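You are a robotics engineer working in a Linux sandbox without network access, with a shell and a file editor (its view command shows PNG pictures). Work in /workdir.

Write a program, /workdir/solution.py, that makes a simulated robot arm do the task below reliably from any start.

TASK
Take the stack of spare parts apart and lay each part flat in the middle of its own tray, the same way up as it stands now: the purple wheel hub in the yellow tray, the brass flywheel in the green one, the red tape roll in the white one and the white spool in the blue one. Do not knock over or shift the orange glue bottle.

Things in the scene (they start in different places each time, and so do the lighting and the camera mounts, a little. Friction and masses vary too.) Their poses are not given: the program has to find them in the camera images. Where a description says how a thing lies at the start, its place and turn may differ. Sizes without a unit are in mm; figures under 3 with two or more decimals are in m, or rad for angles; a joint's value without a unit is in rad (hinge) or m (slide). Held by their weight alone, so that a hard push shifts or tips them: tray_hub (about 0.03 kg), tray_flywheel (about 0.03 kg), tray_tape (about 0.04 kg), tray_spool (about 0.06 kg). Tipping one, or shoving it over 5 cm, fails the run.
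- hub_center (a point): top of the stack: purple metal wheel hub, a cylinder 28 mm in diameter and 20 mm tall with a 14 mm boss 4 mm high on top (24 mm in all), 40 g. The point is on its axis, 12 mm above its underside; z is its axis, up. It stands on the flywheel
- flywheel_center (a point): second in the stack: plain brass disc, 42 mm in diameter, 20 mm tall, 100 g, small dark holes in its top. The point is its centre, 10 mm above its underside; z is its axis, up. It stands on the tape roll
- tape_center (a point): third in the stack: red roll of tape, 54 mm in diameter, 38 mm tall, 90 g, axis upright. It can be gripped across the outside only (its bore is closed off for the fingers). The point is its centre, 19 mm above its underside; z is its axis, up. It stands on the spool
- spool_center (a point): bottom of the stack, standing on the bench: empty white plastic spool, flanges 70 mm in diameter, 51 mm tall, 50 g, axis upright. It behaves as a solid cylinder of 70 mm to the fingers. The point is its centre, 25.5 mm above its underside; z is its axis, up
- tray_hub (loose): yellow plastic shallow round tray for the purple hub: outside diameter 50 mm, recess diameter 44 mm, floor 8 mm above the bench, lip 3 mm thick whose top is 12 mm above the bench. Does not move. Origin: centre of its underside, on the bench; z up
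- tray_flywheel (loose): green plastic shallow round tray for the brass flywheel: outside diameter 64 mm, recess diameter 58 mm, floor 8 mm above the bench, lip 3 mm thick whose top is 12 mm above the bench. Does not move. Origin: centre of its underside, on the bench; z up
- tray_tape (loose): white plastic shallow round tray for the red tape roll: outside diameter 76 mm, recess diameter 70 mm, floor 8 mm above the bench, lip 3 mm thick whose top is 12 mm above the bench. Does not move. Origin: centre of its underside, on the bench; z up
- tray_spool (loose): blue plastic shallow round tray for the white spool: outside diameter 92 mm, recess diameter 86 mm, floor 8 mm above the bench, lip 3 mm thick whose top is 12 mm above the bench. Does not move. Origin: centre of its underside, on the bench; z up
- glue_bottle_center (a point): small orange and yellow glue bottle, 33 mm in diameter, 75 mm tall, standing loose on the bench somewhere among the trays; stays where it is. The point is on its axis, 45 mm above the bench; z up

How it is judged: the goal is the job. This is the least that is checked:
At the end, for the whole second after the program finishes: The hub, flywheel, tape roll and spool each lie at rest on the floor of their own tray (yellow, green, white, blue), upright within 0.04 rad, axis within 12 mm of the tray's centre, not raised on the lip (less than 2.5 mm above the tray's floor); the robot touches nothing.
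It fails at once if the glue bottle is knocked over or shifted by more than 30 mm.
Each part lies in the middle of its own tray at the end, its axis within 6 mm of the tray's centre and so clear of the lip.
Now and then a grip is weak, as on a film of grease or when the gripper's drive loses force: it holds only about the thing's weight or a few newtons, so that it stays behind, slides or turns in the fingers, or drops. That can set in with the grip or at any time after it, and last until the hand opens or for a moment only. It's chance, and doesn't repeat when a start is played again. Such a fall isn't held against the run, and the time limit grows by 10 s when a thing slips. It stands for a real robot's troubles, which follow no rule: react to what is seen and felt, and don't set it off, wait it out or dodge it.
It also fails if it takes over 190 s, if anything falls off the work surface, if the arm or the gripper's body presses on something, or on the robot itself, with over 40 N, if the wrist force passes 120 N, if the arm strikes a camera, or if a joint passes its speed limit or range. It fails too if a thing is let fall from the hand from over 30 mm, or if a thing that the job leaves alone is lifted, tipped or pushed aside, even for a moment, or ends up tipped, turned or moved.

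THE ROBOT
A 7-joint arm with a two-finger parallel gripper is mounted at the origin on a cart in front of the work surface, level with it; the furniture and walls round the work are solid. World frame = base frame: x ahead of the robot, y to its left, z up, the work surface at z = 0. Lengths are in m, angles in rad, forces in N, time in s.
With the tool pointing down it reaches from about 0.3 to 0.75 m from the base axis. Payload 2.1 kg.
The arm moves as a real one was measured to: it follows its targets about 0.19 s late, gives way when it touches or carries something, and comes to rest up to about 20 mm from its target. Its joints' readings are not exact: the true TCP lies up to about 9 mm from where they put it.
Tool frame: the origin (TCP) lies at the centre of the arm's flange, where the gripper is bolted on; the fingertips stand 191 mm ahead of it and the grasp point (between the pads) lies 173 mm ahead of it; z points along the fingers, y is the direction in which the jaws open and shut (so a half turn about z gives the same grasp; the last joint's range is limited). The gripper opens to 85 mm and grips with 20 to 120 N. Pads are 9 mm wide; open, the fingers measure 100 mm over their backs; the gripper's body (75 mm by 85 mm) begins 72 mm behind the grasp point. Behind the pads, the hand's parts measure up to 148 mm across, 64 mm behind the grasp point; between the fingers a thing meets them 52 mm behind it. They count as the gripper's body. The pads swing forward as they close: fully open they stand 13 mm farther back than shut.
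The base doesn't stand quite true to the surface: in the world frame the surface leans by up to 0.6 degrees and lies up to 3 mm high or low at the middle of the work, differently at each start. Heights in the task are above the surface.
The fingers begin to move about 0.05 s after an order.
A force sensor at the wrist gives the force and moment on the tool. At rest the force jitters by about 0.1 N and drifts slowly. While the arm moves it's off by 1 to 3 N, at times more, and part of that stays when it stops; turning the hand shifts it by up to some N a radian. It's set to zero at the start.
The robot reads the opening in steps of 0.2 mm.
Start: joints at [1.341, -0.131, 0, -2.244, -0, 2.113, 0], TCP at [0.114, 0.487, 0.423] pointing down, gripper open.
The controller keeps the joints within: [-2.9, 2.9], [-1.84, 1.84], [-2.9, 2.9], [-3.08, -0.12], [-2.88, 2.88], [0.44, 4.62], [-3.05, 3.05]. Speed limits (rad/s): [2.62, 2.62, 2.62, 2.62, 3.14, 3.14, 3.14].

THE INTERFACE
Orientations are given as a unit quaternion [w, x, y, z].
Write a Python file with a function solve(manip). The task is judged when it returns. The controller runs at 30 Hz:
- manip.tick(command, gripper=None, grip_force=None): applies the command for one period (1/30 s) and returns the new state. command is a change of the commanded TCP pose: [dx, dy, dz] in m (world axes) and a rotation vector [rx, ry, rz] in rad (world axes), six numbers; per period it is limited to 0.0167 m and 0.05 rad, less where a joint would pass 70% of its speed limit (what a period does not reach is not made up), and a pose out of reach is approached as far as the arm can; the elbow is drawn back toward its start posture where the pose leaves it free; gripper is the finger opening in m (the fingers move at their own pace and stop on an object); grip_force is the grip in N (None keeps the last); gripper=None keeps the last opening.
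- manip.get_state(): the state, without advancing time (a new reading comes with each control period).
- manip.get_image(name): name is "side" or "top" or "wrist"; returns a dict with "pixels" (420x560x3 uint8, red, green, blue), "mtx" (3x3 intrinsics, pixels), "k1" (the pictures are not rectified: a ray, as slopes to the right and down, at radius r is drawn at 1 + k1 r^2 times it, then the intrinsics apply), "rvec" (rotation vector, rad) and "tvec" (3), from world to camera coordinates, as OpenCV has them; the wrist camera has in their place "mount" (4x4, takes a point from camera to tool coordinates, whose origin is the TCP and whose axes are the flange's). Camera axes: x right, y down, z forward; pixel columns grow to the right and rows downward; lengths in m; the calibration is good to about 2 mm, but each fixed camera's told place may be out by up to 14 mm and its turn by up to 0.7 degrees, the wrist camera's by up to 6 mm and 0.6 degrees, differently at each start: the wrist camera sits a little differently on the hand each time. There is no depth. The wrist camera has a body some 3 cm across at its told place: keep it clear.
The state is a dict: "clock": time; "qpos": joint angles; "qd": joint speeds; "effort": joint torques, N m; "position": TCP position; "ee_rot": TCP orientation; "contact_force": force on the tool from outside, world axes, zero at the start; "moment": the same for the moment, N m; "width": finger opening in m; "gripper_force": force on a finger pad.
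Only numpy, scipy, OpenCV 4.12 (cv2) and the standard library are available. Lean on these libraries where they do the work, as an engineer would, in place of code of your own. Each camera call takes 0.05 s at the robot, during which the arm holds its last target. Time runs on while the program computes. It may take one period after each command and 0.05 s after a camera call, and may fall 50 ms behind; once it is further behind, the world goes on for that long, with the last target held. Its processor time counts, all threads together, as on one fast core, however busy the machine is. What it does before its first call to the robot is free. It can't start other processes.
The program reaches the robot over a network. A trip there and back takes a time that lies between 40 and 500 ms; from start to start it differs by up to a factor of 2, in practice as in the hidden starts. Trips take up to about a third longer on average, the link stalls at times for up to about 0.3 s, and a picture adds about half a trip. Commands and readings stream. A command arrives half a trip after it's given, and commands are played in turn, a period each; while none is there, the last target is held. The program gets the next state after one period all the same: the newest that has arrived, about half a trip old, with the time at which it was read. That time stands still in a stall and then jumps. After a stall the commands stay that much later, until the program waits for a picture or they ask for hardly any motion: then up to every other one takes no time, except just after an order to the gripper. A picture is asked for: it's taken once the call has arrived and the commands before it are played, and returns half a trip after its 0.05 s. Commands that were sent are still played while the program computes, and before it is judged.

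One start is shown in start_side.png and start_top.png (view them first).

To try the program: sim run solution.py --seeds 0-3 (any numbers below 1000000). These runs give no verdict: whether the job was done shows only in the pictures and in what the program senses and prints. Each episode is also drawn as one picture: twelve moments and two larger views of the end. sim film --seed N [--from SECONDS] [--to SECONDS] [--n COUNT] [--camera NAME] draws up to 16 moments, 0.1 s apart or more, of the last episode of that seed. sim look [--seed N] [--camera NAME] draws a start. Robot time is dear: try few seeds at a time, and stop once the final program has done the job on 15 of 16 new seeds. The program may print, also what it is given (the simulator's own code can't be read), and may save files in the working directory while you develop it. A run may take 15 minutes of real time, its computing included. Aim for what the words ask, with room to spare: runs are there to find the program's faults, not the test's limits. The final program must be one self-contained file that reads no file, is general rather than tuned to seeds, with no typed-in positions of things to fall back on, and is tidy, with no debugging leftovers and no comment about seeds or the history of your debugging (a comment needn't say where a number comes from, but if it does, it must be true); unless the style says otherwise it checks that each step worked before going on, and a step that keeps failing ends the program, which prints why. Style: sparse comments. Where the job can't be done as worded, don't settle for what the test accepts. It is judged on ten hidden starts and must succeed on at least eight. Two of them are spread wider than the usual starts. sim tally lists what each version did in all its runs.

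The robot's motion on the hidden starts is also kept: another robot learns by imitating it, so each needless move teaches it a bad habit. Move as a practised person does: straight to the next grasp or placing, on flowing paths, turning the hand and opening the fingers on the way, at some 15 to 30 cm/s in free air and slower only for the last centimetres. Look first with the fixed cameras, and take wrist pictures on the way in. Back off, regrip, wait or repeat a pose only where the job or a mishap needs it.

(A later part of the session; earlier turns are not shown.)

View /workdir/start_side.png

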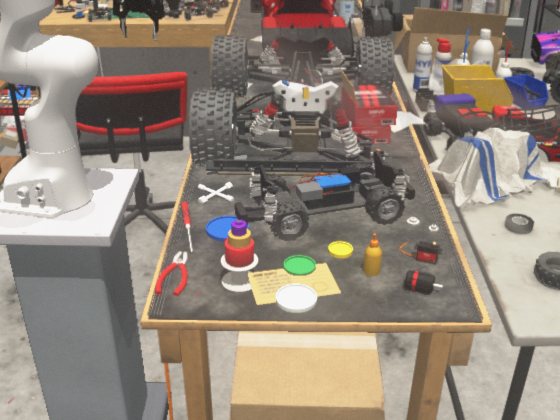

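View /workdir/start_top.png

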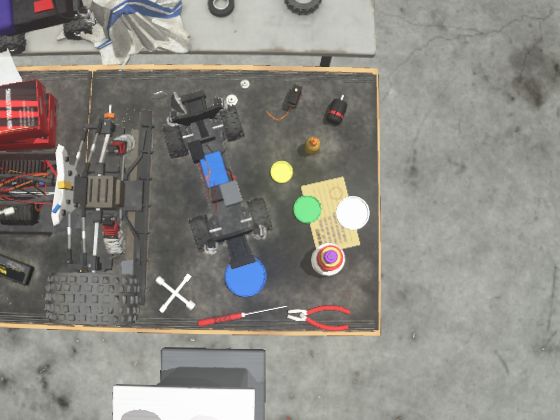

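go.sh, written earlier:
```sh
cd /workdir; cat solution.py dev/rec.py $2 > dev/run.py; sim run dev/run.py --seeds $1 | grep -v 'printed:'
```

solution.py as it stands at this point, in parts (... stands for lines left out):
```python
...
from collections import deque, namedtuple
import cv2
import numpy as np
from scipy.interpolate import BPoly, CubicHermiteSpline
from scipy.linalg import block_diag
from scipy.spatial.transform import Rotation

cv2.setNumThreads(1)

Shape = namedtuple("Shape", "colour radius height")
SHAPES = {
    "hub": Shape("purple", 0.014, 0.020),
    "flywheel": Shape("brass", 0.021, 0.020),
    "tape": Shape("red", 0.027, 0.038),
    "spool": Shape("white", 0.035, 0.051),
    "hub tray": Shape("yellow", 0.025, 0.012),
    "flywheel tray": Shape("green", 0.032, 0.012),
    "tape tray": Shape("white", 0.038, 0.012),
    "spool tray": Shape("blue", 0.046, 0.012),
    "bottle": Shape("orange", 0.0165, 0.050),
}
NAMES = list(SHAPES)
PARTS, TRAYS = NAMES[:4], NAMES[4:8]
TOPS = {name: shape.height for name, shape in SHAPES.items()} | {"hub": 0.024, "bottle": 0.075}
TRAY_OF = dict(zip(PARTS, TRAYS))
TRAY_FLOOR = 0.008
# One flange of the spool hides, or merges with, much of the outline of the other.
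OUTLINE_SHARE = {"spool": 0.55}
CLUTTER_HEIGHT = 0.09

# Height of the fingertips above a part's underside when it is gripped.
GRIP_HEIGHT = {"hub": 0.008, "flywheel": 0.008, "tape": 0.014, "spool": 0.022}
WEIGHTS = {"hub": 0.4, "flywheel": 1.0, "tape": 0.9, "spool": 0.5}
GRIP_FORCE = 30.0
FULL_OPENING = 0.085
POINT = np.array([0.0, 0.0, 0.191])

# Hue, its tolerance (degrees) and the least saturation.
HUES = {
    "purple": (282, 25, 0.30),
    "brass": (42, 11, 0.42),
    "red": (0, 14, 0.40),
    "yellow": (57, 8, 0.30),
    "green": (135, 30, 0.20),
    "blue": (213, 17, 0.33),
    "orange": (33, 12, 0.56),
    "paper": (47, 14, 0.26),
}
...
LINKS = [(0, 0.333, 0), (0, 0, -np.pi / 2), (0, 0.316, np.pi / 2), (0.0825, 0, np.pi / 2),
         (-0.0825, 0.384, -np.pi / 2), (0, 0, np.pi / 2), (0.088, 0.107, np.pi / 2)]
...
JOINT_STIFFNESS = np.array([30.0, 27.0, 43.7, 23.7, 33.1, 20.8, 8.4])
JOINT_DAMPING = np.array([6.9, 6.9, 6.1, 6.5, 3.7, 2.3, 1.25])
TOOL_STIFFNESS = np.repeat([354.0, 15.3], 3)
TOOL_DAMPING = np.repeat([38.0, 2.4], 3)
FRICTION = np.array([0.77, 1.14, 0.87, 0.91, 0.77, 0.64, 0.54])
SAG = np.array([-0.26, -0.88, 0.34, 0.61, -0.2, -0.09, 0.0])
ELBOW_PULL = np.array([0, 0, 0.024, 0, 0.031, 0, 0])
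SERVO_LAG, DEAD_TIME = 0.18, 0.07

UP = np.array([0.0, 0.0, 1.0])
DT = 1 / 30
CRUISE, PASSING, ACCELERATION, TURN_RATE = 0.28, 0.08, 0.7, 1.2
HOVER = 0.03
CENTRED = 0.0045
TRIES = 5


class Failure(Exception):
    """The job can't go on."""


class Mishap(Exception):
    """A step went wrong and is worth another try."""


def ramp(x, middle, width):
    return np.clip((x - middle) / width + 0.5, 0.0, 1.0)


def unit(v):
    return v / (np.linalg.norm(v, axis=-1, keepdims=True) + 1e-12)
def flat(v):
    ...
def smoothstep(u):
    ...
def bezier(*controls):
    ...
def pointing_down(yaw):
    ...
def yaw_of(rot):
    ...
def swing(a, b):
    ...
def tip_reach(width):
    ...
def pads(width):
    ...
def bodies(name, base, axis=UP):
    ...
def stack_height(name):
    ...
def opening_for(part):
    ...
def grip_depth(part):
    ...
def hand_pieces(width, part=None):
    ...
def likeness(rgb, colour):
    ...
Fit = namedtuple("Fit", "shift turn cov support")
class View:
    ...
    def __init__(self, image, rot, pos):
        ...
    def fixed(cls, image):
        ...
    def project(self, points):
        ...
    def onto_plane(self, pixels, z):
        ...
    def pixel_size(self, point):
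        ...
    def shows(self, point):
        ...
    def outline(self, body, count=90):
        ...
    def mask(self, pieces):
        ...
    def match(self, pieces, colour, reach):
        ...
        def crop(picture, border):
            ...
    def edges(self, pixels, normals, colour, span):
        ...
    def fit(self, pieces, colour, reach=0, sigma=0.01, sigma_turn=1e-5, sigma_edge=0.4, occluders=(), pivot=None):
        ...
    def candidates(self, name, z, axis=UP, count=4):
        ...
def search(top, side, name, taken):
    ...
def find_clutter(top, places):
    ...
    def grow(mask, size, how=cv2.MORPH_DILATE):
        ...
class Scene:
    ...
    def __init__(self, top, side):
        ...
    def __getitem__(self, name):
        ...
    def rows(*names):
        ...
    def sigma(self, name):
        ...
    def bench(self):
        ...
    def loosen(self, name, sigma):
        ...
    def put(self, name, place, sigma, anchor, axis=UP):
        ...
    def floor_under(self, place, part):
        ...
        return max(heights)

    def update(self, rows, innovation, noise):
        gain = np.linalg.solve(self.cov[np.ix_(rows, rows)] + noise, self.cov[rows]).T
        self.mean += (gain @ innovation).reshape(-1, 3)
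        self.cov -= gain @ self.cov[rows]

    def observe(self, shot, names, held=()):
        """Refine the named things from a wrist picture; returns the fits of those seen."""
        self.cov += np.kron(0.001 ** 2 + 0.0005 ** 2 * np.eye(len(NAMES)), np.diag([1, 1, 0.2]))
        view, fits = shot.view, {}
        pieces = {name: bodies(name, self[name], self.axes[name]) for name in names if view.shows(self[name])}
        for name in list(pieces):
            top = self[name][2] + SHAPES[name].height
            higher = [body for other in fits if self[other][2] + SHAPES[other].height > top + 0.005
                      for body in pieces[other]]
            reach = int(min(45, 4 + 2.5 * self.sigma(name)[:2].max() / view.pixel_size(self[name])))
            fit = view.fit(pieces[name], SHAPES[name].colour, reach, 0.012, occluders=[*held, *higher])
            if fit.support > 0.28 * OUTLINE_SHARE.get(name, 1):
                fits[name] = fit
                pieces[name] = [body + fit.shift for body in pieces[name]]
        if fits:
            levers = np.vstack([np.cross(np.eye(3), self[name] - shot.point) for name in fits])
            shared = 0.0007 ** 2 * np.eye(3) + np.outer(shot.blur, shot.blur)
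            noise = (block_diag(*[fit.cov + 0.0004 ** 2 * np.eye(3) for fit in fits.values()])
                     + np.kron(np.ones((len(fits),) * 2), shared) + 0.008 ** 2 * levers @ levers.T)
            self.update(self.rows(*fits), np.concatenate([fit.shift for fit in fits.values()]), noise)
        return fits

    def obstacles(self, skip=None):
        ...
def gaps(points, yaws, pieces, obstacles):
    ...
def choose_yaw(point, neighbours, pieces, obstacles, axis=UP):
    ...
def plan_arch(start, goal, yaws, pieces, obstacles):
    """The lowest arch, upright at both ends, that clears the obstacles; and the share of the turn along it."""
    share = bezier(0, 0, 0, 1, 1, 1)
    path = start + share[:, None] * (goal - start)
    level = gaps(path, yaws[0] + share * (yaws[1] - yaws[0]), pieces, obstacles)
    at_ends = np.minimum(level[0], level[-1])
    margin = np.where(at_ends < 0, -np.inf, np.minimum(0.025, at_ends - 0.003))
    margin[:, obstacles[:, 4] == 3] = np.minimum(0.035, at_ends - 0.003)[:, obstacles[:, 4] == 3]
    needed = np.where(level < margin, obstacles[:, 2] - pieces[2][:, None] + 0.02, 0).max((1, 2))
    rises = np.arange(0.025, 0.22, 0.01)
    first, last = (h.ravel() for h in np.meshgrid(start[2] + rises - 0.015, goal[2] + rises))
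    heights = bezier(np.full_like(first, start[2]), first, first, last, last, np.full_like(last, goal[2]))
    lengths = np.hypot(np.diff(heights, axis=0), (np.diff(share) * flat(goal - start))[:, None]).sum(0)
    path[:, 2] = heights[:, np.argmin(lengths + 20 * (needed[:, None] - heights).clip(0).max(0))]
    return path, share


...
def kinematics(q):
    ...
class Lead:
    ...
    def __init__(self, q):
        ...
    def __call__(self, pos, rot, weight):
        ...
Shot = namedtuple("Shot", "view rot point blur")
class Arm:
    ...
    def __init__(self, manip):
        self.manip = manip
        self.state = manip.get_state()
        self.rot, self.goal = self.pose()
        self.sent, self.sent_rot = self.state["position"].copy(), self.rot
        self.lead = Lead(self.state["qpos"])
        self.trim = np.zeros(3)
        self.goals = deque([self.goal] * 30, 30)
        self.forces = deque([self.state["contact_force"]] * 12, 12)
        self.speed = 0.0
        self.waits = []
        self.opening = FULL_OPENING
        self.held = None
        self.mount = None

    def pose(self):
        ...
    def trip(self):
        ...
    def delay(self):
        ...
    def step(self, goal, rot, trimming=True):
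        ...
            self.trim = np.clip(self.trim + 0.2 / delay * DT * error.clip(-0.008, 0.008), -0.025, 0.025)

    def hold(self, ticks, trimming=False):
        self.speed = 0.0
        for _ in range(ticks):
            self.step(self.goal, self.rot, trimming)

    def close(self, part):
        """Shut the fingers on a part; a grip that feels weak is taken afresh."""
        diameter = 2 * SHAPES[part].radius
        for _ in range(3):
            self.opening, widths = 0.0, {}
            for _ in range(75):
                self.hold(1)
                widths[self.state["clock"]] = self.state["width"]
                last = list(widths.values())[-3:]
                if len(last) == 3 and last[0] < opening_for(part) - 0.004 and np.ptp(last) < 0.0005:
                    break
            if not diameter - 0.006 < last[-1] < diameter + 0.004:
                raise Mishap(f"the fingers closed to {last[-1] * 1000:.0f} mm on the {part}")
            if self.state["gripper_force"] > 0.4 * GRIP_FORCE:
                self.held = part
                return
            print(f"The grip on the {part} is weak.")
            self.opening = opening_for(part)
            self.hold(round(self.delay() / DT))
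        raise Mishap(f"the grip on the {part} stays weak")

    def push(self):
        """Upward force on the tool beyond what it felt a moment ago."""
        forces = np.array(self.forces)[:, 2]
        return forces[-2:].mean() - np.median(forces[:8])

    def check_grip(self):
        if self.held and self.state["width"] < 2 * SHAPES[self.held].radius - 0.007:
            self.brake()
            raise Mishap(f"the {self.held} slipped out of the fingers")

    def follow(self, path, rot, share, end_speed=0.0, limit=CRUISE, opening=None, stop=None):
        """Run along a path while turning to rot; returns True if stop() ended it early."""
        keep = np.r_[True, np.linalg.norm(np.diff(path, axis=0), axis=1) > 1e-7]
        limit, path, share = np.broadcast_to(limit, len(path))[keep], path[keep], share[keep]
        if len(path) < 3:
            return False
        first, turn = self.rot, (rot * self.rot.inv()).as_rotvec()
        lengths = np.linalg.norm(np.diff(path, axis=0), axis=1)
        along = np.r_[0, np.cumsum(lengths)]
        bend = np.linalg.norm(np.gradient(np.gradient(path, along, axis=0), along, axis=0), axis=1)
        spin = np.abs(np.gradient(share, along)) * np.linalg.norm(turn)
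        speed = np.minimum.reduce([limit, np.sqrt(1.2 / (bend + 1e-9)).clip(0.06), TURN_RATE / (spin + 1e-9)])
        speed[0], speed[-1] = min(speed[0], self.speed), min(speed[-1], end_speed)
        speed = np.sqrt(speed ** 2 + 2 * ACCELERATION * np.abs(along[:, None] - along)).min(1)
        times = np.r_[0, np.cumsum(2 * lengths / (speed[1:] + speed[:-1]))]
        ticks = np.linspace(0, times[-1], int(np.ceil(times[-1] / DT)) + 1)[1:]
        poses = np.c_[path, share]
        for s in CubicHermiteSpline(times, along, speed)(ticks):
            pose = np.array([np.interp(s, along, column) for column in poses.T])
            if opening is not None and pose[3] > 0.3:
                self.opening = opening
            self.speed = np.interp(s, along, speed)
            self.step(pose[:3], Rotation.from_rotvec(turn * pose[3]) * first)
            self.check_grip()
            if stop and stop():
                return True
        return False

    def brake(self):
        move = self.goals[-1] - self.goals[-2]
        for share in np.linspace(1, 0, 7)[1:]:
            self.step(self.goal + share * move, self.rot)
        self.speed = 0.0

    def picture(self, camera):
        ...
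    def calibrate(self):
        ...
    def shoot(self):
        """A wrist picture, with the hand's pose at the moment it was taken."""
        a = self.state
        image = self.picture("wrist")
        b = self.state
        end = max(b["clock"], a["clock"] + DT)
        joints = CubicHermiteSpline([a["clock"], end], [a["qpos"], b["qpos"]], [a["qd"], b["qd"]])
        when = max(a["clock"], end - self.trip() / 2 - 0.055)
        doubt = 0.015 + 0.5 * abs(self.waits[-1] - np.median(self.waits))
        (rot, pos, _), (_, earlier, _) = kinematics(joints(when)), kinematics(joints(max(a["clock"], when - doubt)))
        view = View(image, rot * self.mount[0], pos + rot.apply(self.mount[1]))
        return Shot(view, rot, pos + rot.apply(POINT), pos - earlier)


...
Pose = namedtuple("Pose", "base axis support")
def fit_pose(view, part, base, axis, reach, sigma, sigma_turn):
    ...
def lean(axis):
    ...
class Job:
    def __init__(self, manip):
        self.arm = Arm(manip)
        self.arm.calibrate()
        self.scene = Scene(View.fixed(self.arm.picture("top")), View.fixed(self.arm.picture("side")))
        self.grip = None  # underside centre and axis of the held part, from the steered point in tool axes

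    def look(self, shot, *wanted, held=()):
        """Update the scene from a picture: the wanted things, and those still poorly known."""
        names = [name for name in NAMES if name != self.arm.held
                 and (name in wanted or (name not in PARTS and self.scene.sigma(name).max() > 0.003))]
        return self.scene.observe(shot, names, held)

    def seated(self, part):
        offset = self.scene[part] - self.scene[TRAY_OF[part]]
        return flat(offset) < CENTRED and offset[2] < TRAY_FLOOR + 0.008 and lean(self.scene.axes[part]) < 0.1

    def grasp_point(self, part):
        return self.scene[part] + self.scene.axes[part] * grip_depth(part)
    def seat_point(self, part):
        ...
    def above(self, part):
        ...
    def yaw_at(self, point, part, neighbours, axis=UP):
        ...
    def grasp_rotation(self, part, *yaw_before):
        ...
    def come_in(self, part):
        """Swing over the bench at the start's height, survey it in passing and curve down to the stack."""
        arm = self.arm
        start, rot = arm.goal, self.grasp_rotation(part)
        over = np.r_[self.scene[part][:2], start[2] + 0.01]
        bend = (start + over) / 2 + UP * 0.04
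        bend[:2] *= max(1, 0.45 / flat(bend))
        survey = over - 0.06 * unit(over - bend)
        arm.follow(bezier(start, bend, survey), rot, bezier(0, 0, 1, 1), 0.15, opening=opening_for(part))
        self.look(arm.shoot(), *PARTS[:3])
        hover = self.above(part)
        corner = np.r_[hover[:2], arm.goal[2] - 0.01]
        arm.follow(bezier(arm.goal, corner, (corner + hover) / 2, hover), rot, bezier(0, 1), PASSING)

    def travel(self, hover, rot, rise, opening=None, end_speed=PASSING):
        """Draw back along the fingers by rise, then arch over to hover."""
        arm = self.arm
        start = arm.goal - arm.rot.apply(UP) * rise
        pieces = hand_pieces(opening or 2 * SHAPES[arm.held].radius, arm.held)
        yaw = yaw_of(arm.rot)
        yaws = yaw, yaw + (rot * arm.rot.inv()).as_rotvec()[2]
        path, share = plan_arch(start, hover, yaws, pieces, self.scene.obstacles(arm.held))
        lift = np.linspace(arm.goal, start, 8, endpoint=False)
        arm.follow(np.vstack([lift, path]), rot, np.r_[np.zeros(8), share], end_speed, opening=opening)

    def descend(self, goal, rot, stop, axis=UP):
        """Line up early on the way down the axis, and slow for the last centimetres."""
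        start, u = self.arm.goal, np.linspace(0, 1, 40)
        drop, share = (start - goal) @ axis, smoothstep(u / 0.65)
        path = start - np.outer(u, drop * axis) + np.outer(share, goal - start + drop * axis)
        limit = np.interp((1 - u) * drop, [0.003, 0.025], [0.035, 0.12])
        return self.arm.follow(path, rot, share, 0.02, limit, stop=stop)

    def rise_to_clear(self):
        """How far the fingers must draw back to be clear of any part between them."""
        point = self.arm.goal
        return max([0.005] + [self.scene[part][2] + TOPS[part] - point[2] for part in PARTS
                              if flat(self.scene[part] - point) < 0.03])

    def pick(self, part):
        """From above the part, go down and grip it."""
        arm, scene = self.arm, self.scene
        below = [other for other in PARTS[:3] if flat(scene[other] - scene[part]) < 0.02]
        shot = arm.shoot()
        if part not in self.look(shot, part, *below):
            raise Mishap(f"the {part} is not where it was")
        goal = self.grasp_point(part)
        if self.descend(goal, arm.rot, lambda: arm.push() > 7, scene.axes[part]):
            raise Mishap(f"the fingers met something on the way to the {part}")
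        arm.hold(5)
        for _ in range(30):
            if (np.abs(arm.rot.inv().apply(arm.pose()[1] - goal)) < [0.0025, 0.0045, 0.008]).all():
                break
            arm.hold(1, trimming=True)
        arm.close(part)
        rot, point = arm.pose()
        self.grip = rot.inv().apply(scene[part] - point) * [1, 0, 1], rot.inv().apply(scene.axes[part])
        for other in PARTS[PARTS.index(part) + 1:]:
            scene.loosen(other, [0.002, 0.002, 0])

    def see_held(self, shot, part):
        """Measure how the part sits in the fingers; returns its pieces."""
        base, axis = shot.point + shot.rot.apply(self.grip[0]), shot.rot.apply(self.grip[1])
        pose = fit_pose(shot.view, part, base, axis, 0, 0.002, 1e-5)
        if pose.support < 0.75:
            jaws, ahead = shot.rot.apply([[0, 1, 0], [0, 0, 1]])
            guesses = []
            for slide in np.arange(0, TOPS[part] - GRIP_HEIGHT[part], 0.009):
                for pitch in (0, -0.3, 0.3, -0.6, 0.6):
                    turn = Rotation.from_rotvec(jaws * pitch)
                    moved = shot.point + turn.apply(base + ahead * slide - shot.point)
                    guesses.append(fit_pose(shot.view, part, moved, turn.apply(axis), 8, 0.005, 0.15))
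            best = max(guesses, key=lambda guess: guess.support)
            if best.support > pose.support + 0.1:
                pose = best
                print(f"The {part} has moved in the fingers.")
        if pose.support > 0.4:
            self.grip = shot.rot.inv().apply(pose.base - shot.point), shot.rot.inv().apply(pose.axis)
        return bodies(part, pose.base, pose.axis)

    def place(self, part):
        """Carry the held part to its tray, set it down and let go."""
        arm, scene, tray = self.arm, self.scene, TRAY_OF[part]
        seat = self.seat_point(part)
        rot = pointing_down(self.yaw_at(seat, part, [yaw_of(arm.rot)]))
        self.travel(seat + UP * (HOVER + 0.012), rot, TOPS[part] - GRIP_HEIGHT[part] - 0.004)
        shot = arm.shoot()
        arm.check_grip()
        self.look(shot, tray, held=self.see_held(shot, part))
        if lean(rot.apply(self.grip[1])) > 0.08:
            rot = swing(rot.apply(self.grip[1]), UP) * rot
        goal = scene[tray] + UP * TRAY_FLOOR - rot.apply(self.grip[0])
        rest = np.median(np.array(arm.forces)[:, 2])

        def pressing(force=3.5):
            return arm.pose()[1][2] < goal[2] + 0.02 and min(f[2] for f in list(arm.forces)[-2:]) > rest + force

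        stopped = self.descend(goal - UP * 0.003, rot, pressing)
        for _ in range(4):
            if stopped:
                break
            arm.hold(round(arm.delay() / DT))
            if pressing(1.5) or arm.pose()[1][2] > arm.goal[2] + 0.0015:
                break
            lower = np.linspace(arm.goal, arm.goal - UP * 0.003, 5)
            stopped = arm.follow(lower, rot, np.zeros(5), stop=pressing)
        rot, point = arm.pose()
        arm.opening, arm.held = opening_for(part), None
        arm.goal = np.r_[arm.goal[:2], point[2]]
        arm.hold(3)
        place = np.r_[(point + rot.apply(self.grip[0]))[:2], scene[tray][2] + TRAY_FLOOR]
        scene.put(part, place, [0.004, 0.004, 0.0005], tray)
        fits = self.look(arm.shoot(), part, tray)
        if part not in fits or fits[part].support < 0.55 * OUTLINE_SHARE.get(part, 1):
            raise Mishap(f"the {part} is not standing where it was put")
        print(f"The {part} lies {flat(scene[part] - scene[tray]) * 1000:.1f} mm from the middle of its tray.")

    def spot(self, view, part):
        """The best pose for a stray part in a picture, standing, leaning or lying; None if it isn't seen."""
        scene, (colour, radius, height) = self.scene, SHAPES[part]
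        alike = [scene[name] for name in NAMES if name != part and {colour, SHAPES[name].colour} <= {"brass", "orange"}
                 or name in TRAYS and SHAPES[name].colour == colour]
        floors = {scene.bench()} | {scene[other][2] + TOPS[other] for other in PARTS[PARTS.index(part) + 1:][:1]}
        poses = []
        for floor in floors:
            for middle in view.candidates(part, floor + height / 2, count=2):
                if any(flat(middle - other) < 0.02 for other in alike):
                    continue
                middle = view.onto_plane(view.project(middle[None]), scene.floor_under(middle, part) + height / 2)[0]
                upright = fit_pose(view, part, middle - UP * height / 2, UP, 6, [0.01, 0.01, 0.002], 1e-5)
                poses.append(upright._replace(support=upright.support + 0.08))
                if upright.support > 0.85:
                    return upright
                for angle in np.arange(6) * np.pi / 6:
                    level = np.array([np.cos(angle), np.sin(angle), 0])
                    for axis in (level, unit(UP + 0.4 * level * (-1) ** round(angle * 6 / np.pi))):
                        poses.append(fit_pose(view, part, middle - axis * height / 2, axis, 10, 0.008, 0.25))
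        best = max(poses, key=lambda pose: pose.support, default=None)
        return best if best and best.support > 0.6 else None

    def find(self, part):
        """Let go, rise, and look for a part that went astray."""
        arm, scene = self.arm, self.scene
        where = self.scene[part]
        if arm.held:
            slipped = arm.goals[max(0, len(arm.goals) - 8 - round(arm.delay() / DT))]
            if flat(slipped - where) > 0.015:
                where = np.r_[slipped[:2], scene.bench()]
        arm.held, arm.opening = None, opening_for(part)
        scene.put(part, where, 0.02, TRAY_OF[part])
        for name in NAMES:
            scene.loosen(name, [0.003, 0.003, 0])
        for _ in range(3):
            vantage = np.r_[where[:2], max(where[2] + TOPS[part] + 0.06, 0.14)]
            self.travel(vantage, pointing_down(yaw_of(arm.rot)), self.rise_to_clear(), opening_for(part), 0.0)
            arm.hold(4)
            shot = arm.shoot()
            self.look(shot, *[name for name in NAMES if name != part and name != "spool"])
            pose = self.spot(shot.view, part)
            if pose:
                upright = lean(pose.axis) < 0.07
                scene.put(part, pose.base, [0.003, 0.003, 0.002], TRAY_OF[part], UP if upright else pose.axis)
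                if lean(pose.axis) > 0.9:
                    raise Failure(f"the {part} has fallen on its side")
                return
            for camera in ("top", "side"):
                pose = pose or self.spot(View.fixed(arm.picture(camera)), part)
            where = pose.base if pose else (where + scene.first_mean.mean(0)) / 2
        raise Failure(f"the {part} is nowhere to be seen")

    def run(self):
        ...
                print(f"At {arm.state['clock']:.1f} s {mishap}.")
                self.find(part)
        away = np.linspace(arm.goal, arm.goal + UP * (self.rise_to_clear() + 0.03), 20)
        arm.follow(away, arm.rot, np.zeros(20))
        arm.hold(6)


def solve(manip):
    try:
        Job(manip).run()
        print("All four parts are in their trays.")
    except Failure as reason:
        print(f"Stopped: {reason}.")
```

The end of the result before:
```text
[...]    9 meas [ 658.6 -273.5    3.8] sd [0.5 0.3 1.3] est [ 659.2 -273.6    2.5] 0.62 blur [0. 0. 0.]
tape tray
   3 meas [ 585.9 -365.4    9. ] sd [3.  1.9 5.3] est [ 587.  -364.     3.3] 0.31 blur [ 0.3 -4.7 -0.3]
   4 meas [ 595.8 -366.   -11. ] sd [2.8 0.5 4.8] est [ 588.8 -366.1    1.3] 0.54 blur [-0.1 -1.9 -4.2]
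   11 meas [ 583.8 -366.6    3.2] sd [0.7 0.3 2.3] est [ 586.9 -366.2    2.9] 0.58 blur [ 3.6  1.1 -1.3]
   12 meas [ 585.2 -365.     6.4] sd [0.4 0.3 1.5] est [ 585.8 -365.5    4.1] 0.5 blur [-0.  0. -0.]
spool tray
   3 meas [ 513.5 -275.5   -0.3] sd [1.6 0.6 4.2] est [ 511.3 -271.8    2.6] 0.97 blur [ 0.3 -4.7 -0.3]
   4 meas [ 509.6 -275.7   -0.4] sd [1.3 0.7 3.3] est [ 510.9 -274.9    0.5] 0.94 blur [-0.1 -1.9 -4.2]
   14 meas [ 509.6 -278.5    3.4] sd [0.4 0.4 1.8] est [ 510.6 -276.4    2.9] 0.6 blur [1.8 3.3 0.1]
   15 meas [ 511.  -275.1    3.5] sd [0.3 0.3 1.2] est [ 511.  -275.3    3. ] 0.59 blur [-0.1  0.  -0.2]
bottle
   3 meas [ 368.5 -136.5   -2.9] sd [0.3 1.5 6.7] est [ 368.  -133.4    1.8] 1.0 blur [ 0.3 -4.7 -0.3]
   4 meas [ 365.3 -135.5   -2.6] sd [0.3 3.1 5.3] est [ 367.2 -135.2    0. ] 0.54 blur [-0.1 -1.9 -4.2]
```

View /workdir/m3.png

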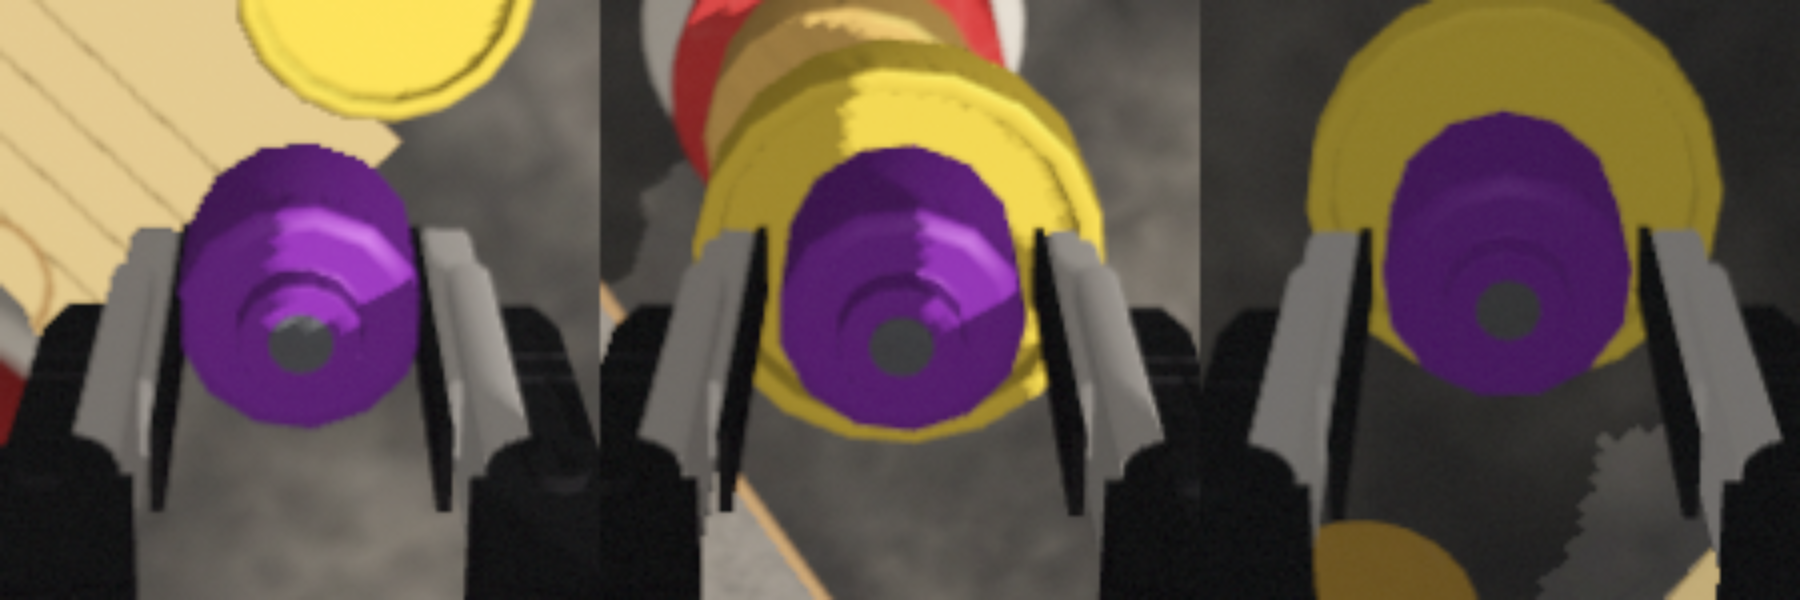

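```bash
cd /workdir; python3 - <<'E'
s=open('solution.py').read()
def rep(a,b,n=1):
    global s
    assert s.count(a)>=1,a
    s=s.replace(a,b)
def between(a,b,new):
    global s
    i=s.index(a);j=s.index(b,i);s=s[:i]+new+s[j:]
rep('"hub": Shape("purple", 0.014, 0.020),','"hub": Shape("purple", 0.0138, 0.020),  # its facets make it look a little slim')
rep('{"hub": 0.008, "flywheel": 0.008, "tape": 0.014, "spool": 0.022}','{"hub": 0.011, "flywheel": 0.012, "tape": 0.016, "spool": 0.024}')
rep('HOVER = 0.03\nCENTRED = 0.0045','HOVER, RUN_IN = 0.018, 0.028\nWELL_CENTRED, CENTRED = 0.003, 0.0055')
rep('def observe(self, shot, names, held=()):\n        """Refine the named things from a wrist picture; returns the fits of those seen."""',
    'def observe(self, shot, wanted, held=None, held_pieces=()):\n        """Refine the wanted things, and any poorly known, from a wrist picture; returns the fits of those seen."""')
rep('0.001 ** 2 + 0.0005 ** 2 * np.eye(len(NAMES)), np.diag([1, 1, 0.2]))\n','''0.0015 ** 2 + 0.0006 ** 2 * np.eye(len(NAMES)), np.diag([1, 1, 0.15]))
''')
rep('''        self.cov += np.kron(0.0015''','''        names = [name for name in NAMES if name != held
                 and (name in wanted or (name not in PARTS and self.sigma(name).max() > 0.003))]
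        self.cov += np.kron(0.0015''')
rep("occluders=[*held, *higher])","occluders=[*held_pieces, *higher])")
rep("if fit.support > 0.28 * OUTLINE_SHARE.get(name, 1):","if fit.support / OUTLINE_SHARE.get(name, 1) > (0.25 if name in wanted else 0.7):")
between("    def look(self","    def seated","")
rep("self.look(arm.shoot(), *PARTS[:3])","self.scene.observe(arm.shoot(), PARTS[:3])")
rep('''        hover = self.above(part)
        corner = np.r_[hover[:2], arm.goal[2] - 0.01]
        arm.follow(bezier(arm.goal, corner, (corner + hover) / 2, hover), rot, bezier(0, 1), PASSING)
''','''        entry = self.above(part) + UP * RUN_IN
        corner = np.r_[entry[:2], arm.goal[2] - 0.01]
        self.run_in(bezier(arm.goal, corner, (corner + entry) / 2, entry), rot, bezier(0, 1))

    def run_in(self, path, rot, share):
        """Follow a path and carry on straight along the fingers, so that the next picture is a steady one."""
        straight = np.linspace(path[-1], path[-1] + rot.apply(UP) * RUN_IN, 11)[1:]
        limit = np.r_[np.full(len(path), CRUISE), np.linspace(0.15, PASSING, 10)]
        return np.vstack([path, straight]), rot, np.r_[share, np.ones(10)], PASSING, limit
''')
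rep('''        self.run_in(bezier(arm.goal, corner, (corner + entry) / 2, entry), rot, bezier(0, 1))

    def run_in(self, path, rot, share):''','''        self.run_in(bezier(arm.goal, corner, (corner + entry) / 2, entry), rot, bezier(0, 1))

    def run_in(self, path, rot, share, **options):''')
rep("return np.vstack([path, straight]), rot, np.r_[share, np.ones(10)], PASSING, limit","return self.arm.follow(np.vstack([path, straight]), rot, np.r_[share, np.ones(10)], PASSING, limit, **options)")
rep("def travel(self, hover, rot, rise, opening=None, end_speed=PASSING):","def travel(self, hover, rot, rise, opening=None, stop=None):")
rep("plan_arch(start, hover, yaws","plan_arch(start, hover - rot.apply(UP) * RUN_IN, yaws")
rep("arm.follow(np.vstack([lift, path]), rot, np.r_[np.zeros(8), share], end_speed, opening=opening)","return self.run_in(np.vstack([lift, path]), rot, np.r_[np.zeros(8), share], opening=opening, stop=stop)")
rep("np.meshgrid(start[2] + rises - 0.015, goal[2] + rises)","np.meshgrid(start[2] + rises, goal[2] + rises)")
rep("np.arange(0.025, 0.22, 0.01)","np.arange(0.012, 0.22, 0.01)")
rep("share = (start - goal) @ axis, smoothstep(u / 0.65)","share = (start - goal) @ axis, smoothstep(u / 0.6)")
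rep("[0.003, 0.025], [0.035, 0.12]","[0.003, 0.025], [0.035, 0.10]")
between("    def pick(self","    def see_held",'''    def pick(self, part):
        """From above the part, go down and grip it."""
        arm, scene = self.arm, self.scene
        below = [other for other in PARTS[:3] if flat(scene[other] - scene[part]) < 0.02]
        if part not in scene.observe(arm.shoot(), [part, *below]):
            raise Mishap(f"the {part} is not where it was")
        goal = self.grasp_point(part)
        if self.descend(goal, arm.rot, lambda: arm.push() > 7, scene.axes[part]):
            raise Mishap(f"the fingers met something on the way to the {part}")
        arm.hold(4)
        for _ in range(30):
            if (np.abs(arm.rot.inv().apply(arm.pose()[1] - goal)) < [0.0025, 0.0045, 0.008]).all():
                break
            arm.hold(1, trimming=True)
        arm.close(part)
        rot, point = arm.pose()
        self.grip = rot.inv().apply(scene[part] - point) * [1, 0, 1], rot.inv().apply(scene.axes[part])
        for other in PARTS[PARTS.index(part) + 1:]:
            scene.loosen(other, [0.002, 0.002, 0])

''')
between("    def place(self","    def spot(",'''    def carry(self, part):
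        """Take the held part to just above its tray. If the grip weakens at lift-off, set it back down."""
        arm = self.arm
        start, start_rot, seat = arm.goal, arm.rot, self.seat_point(part)
        rot = pointing_down(self.yaw_at(seat, part, [yaw_of(arm.rot)]))
        at_rest = flat(start - self.scene[part]) < 0.01

        def weak():
            return at_rest and flat(arm.goal - start) < 0.008 and arm.weak()

        if self.travel(seat + UP * (HOVER + 0.006), rot, TOPS[part] - GRIP_HEIGHT[part], stop=weak):
            arm.hold(round(arm.delay() / DT))
            arm.check_grip()
            arm.nudge(start, start_rot, lambda: arm.push() > 4)
            arm.hold(6)
            arm.held = None
            raise Mishap(f"the grip on the {part} went weak")

    def sight(self, part):
        """From one picture, where the steered point must go to stand the held part in the middle of its tray."""
        arm, tray = self.arm, TRAY_OF[part]
        shot = arm.shoot()
        arm.check_grip()
        self.scene.observe(shot, [tray], part, self.see_held(shot, part))
        axis = arm.rot.apply(self.grip[1])
        rot = swing(axis, UP) * arm.rot if lean(axis) > 0.08 else arm.rot
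        return self.scene[tray] + UP * TRAY_FLOOR - rot.apply(self.grip[0]), rot

    def place(self, part):
        """Set the held part down in its tray, and let go once it is seen to be centred and felt to stand."""
        arm, scene, tray = self.arm, self.scene, TRAY_OF[part]
        goal, rot = self.sight(part)
        rest = np.median(np.array(arm.forces)[:, 2])

        def pressing(force=3.5):
            return arm.pose()[1][2] < goal[2] + 0.025 and min(f[2] for f in list(arm.forces)[-2:]) > rest + force

        stopped = self.descend(goal - UP * 0.003, rot, pressing)
        for _ in range(4):
            arm.hold(4)
            goal, rot = self.sight(part)
            point = arm.pose()[1]
            if flat(point - goal) > WELL_CENTRED or (rot * arm.rot.inv()).magnitude() > 0.01:
                aim = np.r_[(arm.goal + goal - point)[:2], goal[2]]
                arm.nudge(np.r_[arm.goal[:2], max(point[2], goal[2]) + 0.007], arm.rot)
                stopped = self.descend(aim - UP * 0.003, rot, pressing)
            elif stopped or pressing(1.5) or abs(point[2] - goal[2]) < 0.002:
                break
            else:
                stopped = arm.nudge(np.r_[arm.goal[:2], min(arm.goal[2], goal[2]) - 0.003], rot, pressing)
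        rot, point = arm.pose()
        base = point + rot.apply(self.grip[0])
        if base[2] > scene[tray][2] + TRAY_FLOOR + 0.02:
            raise Failure(f"the {part} won't go down into its tray")
        scene.put(part, base, [0.001, 0.001, 0.0005], tray)
        arm.goal = np.r_[arm.goal[:2], point[2]]
        arm.release(tips_low=self.grip[0][2] + POINT[2] - tip_reach(arm.state["width"]) < 0.006)
        print(f"The {part} stands {flat(base - scene[tray]) * 1000:.1f} mm from the middle of its tray.")

''')
between("    def find(self","def solve(",'''    def find(self, part, where):
        """Open the hand, rise, and look for a part that went astray."""
        arm, scene = self.arm, self.scene
        arm.held, arm.opening = None, opening_for(part)
        arm.hold(5)
        for name in NAMES:
            scene.loosen(name, [0.003, 0.003, 0])
        low, high = scene.first_mean.min(0) - 0.1, scene.first_mean.max(0) + 0.1
        for _ in range(3):
            vantage = np.r_[np.clip(where, low, high)[:2], max(where[2] + TOPS[part] + 0.035, 0.11)]
            self.travel(vantage, pointing_down(yaw_of(arm.rot)), self.rise_to_clear(), opening_for(part))
            shot = arm.shoot()
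            scene.observe(shot, [name for name in PARTS[:3] if flat(scene[name] - where) < 0.1], part)
            pose = self.spot(shot.view, part)
            if pose:
                upright = lean(pose.axis) < 0.07
                scene.put(part, pose.base, [0.003, 0.003, 0.002], TRAY_OF[part], UP if upright else pose.axis)
                if lean(pose.axis) > 0.9:
                    raise Failure(f"the {part} has fallen on its side")
                return
            for camera in ("top", "side"):
                pose = pose or self.spot(View.fixed(arm.picture(camera)), part)
            where = pose.base if pose else (where + scene.first_mean.mean(0)) / 2
        raise Failure(f"the {part} is nowhere to be seen")

    def run(self):
        arm, scene = self.arm, self.scene
        self.come_in(PARTS[0])
        tries = dict.fromkeys(PARTS, 0)
        while waiting := [part for part in PARTS if not self.seated(part)]:
            part = arm.held or waiting[0]
            if tries[part] == TRIES:
                raise Failure(f"the {part} is still not in its tray after {TRIES} tries")
            tries[part] += 1
            try:
                if not arm.held:
                    if sum(tries.values()) > 1:
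                        self.travel(self.above(part), self.grasp_rotation(part, yaw_of(arm.rot)),
                                    self.rise_to_clear(), opening_for(part))
                    self.pick(part)
                self.carry(part)
                self.place(part)
            except Mishap as mishap:
                print(f"At {arm.state['clock']:.1f} s {mishap}.")
                if not arm.held:
                    moved = isinstance(mishap, Slip) and flat(mishap.point - scene[part]) > 0.02
                    self.find(part, np.r_[mishap.point[:2], scene.bench()] if moved else scene[part])
        arm.nudge(arm.goal + UP * (self.rise_to_clear() + 0.03), arm.rot, limit=CRUISE)
        arm.hold(6)


''')
rep('''def ramp(x''','''class Slip(Mishap):
    def __init__(self, part, point):
        super().__init__(f"the {part} slipped in the fingers")
        self.point = point


def ramp(x''')
between("    def close(self","    def push(",'''    def settled_width(self, moved_below):
        """Hold still until the fingers have come to rest below a width."""
        widths = {}
        for _ in range(75):
            self.hold(1)
            widths[self.state["clock"]] = self.state["width"]
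            last = list(widths.values())[-3:]
            if len(last) == 3 and last[0] < moved_below and np.ptp(last) < 0.0005:
                break
        return self.state["width"]

    def weak(self):
        return self.state["gripper_force"] < 0.3 * GRIP_FORCE

    def close(self, part):
        """Shut the fingers on a part; a grip that feels weak is taken afresh."""
        for _ in range(3):
            self.opening = 0.0
            width = self.settled_width(opening_for(part) - 0.004)
            if not -0.006 < width - 2 * SHAPES[part].radius < 0.004:
                raise Mishap(f"the fingers closed to {width * 1000:.0f} mm on the {part}")
            if not self.weak():
                self.held, self.held_width = part, width
                return
            print(f"The grip on the {part} is weak.")
            self.opening = opening_for(part)
            self.hold(round(self.delay() / DT) + 2)
        raise Mishap(f"the grip on the {part} stays weak")

    def release(self, tips_low):
        """Let go. Fingertips that would catch inside the tray's lip are raised before they open wide."""
        part, self.held = self.held, None
        diameter = 2 * SHAPES[part].radius
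        self.opening, ordered = opening_for(part), self.state["clock"]
        while not tips_low and self.state["width"] < diameter + 0.008:
            self.hold(1)
            tips_low = self.state["clock"] > ordered + self.trip() + 0.7
        if tips_low:
            self.opening = diameter + 0.002
            self.hold(6)
            self.nudge(self.goal + UP * 0.008, self.rot)
            self.hold(5)
            self.opening = opening_for(part)
            self.hold(5)

    def nudge(self, goal, rot, stop=None, limit=PASSING):
        return self.follow(np.linspace(self.goal, goal, 20), rot, np.linspace(0, 1, 20), limit=limit, stop=stop)

''')
between("    def check_grip(","    def follow(",'''    def check_grip(self):
        if self.held and self.state["width"] < self.held_width - 0.004:
            slip = Slip(self.held, self.pose()[1])
            self.brake()
            self.held_width = self.settled_width(FULL_OPENING)
            if self.held_width < 0.006:
                self.held = None
            raise slip

''')
rep("        self.held = None\n        self.mount","        self.held, self.held_width = None, 0.0\n        self.mount")
rep('''        move = self.goals[-1] - self.goals[-2]
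        for''','''        move = self.goals[-1] - self.goals[-2]
        for''')
rep('''                if any(flat(middle - other) < 0.02 for other in alike):''','''                if any(flat(middle - other) < 0.02 for other in alike) or flat(middle - scene.first_mean).min() > 0.2:''')
rep("self.trip() / 2 - 0.055","self.trip() / 2 - 0.05")
open('solution.py','w').write(s)
E
bash dev/go.sh 0-2
```

```text
seed 0: ran (36.03 s, 0.26 s of it while the program computed)
  peaks (forces smoothed over 0.04 s; joint_speed as a share of its limit): {'wrist_N': 11.23, 'joint_speed': 0.4}
    The hub stands 0.7 mm from the middle of its tray.
    The flywheel stands 1.0 mm from the middle of its tray.
    The tape stands 1.1 mm from the middle of its tray.
    The spool stands 1.6 mm from the middle of its tray.
    All four parts are in their trays.
    log 2149063
seed 1: ran (31.29 s, 0.08 s of it while the program computed)
  peaks (forces smoothed over 0.04 s; joint_speed as a share of its limit): {'wrist_N': 9.8, 'joint_speed': 0.32}
    The hub stands 2.1 mm from the middle of its tray.
    The flywheel stands 1.0 mm from the middle of its tray.
    The tape stands 1.4 mm from the middle of its tray.
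    The spool stands 2.6 mm from the middle of its tray.
    All four parts are in their trays.
    log 2115596
seed 2: ran (28.86 s, 0.15 s of it while the program computed)
  peaks (forces smoothed over 0.04 s; joint_speed as a share of its limit): {'wrist_N': 11.75, 'joint_speed': 0.45}
    The hub stands 1.4 mm from the middle of its tray.
    The flywheel stands 1.2 mm from the middle of its tray.
    The tape stands 0.9 mm from the middle of its tray.
    The spool stands 1.5 mm from the middle of its tray.
    All four parts are in their trays.
    log 2182877
seed 0 drawn, picture: /workdir/pics/film_21_0.png
seed 1 drawn, picture: /workdir/pics/film_21_1.png
seed 2 drawn, picture: /workdir/pics/film_21_2.png
3 run
```

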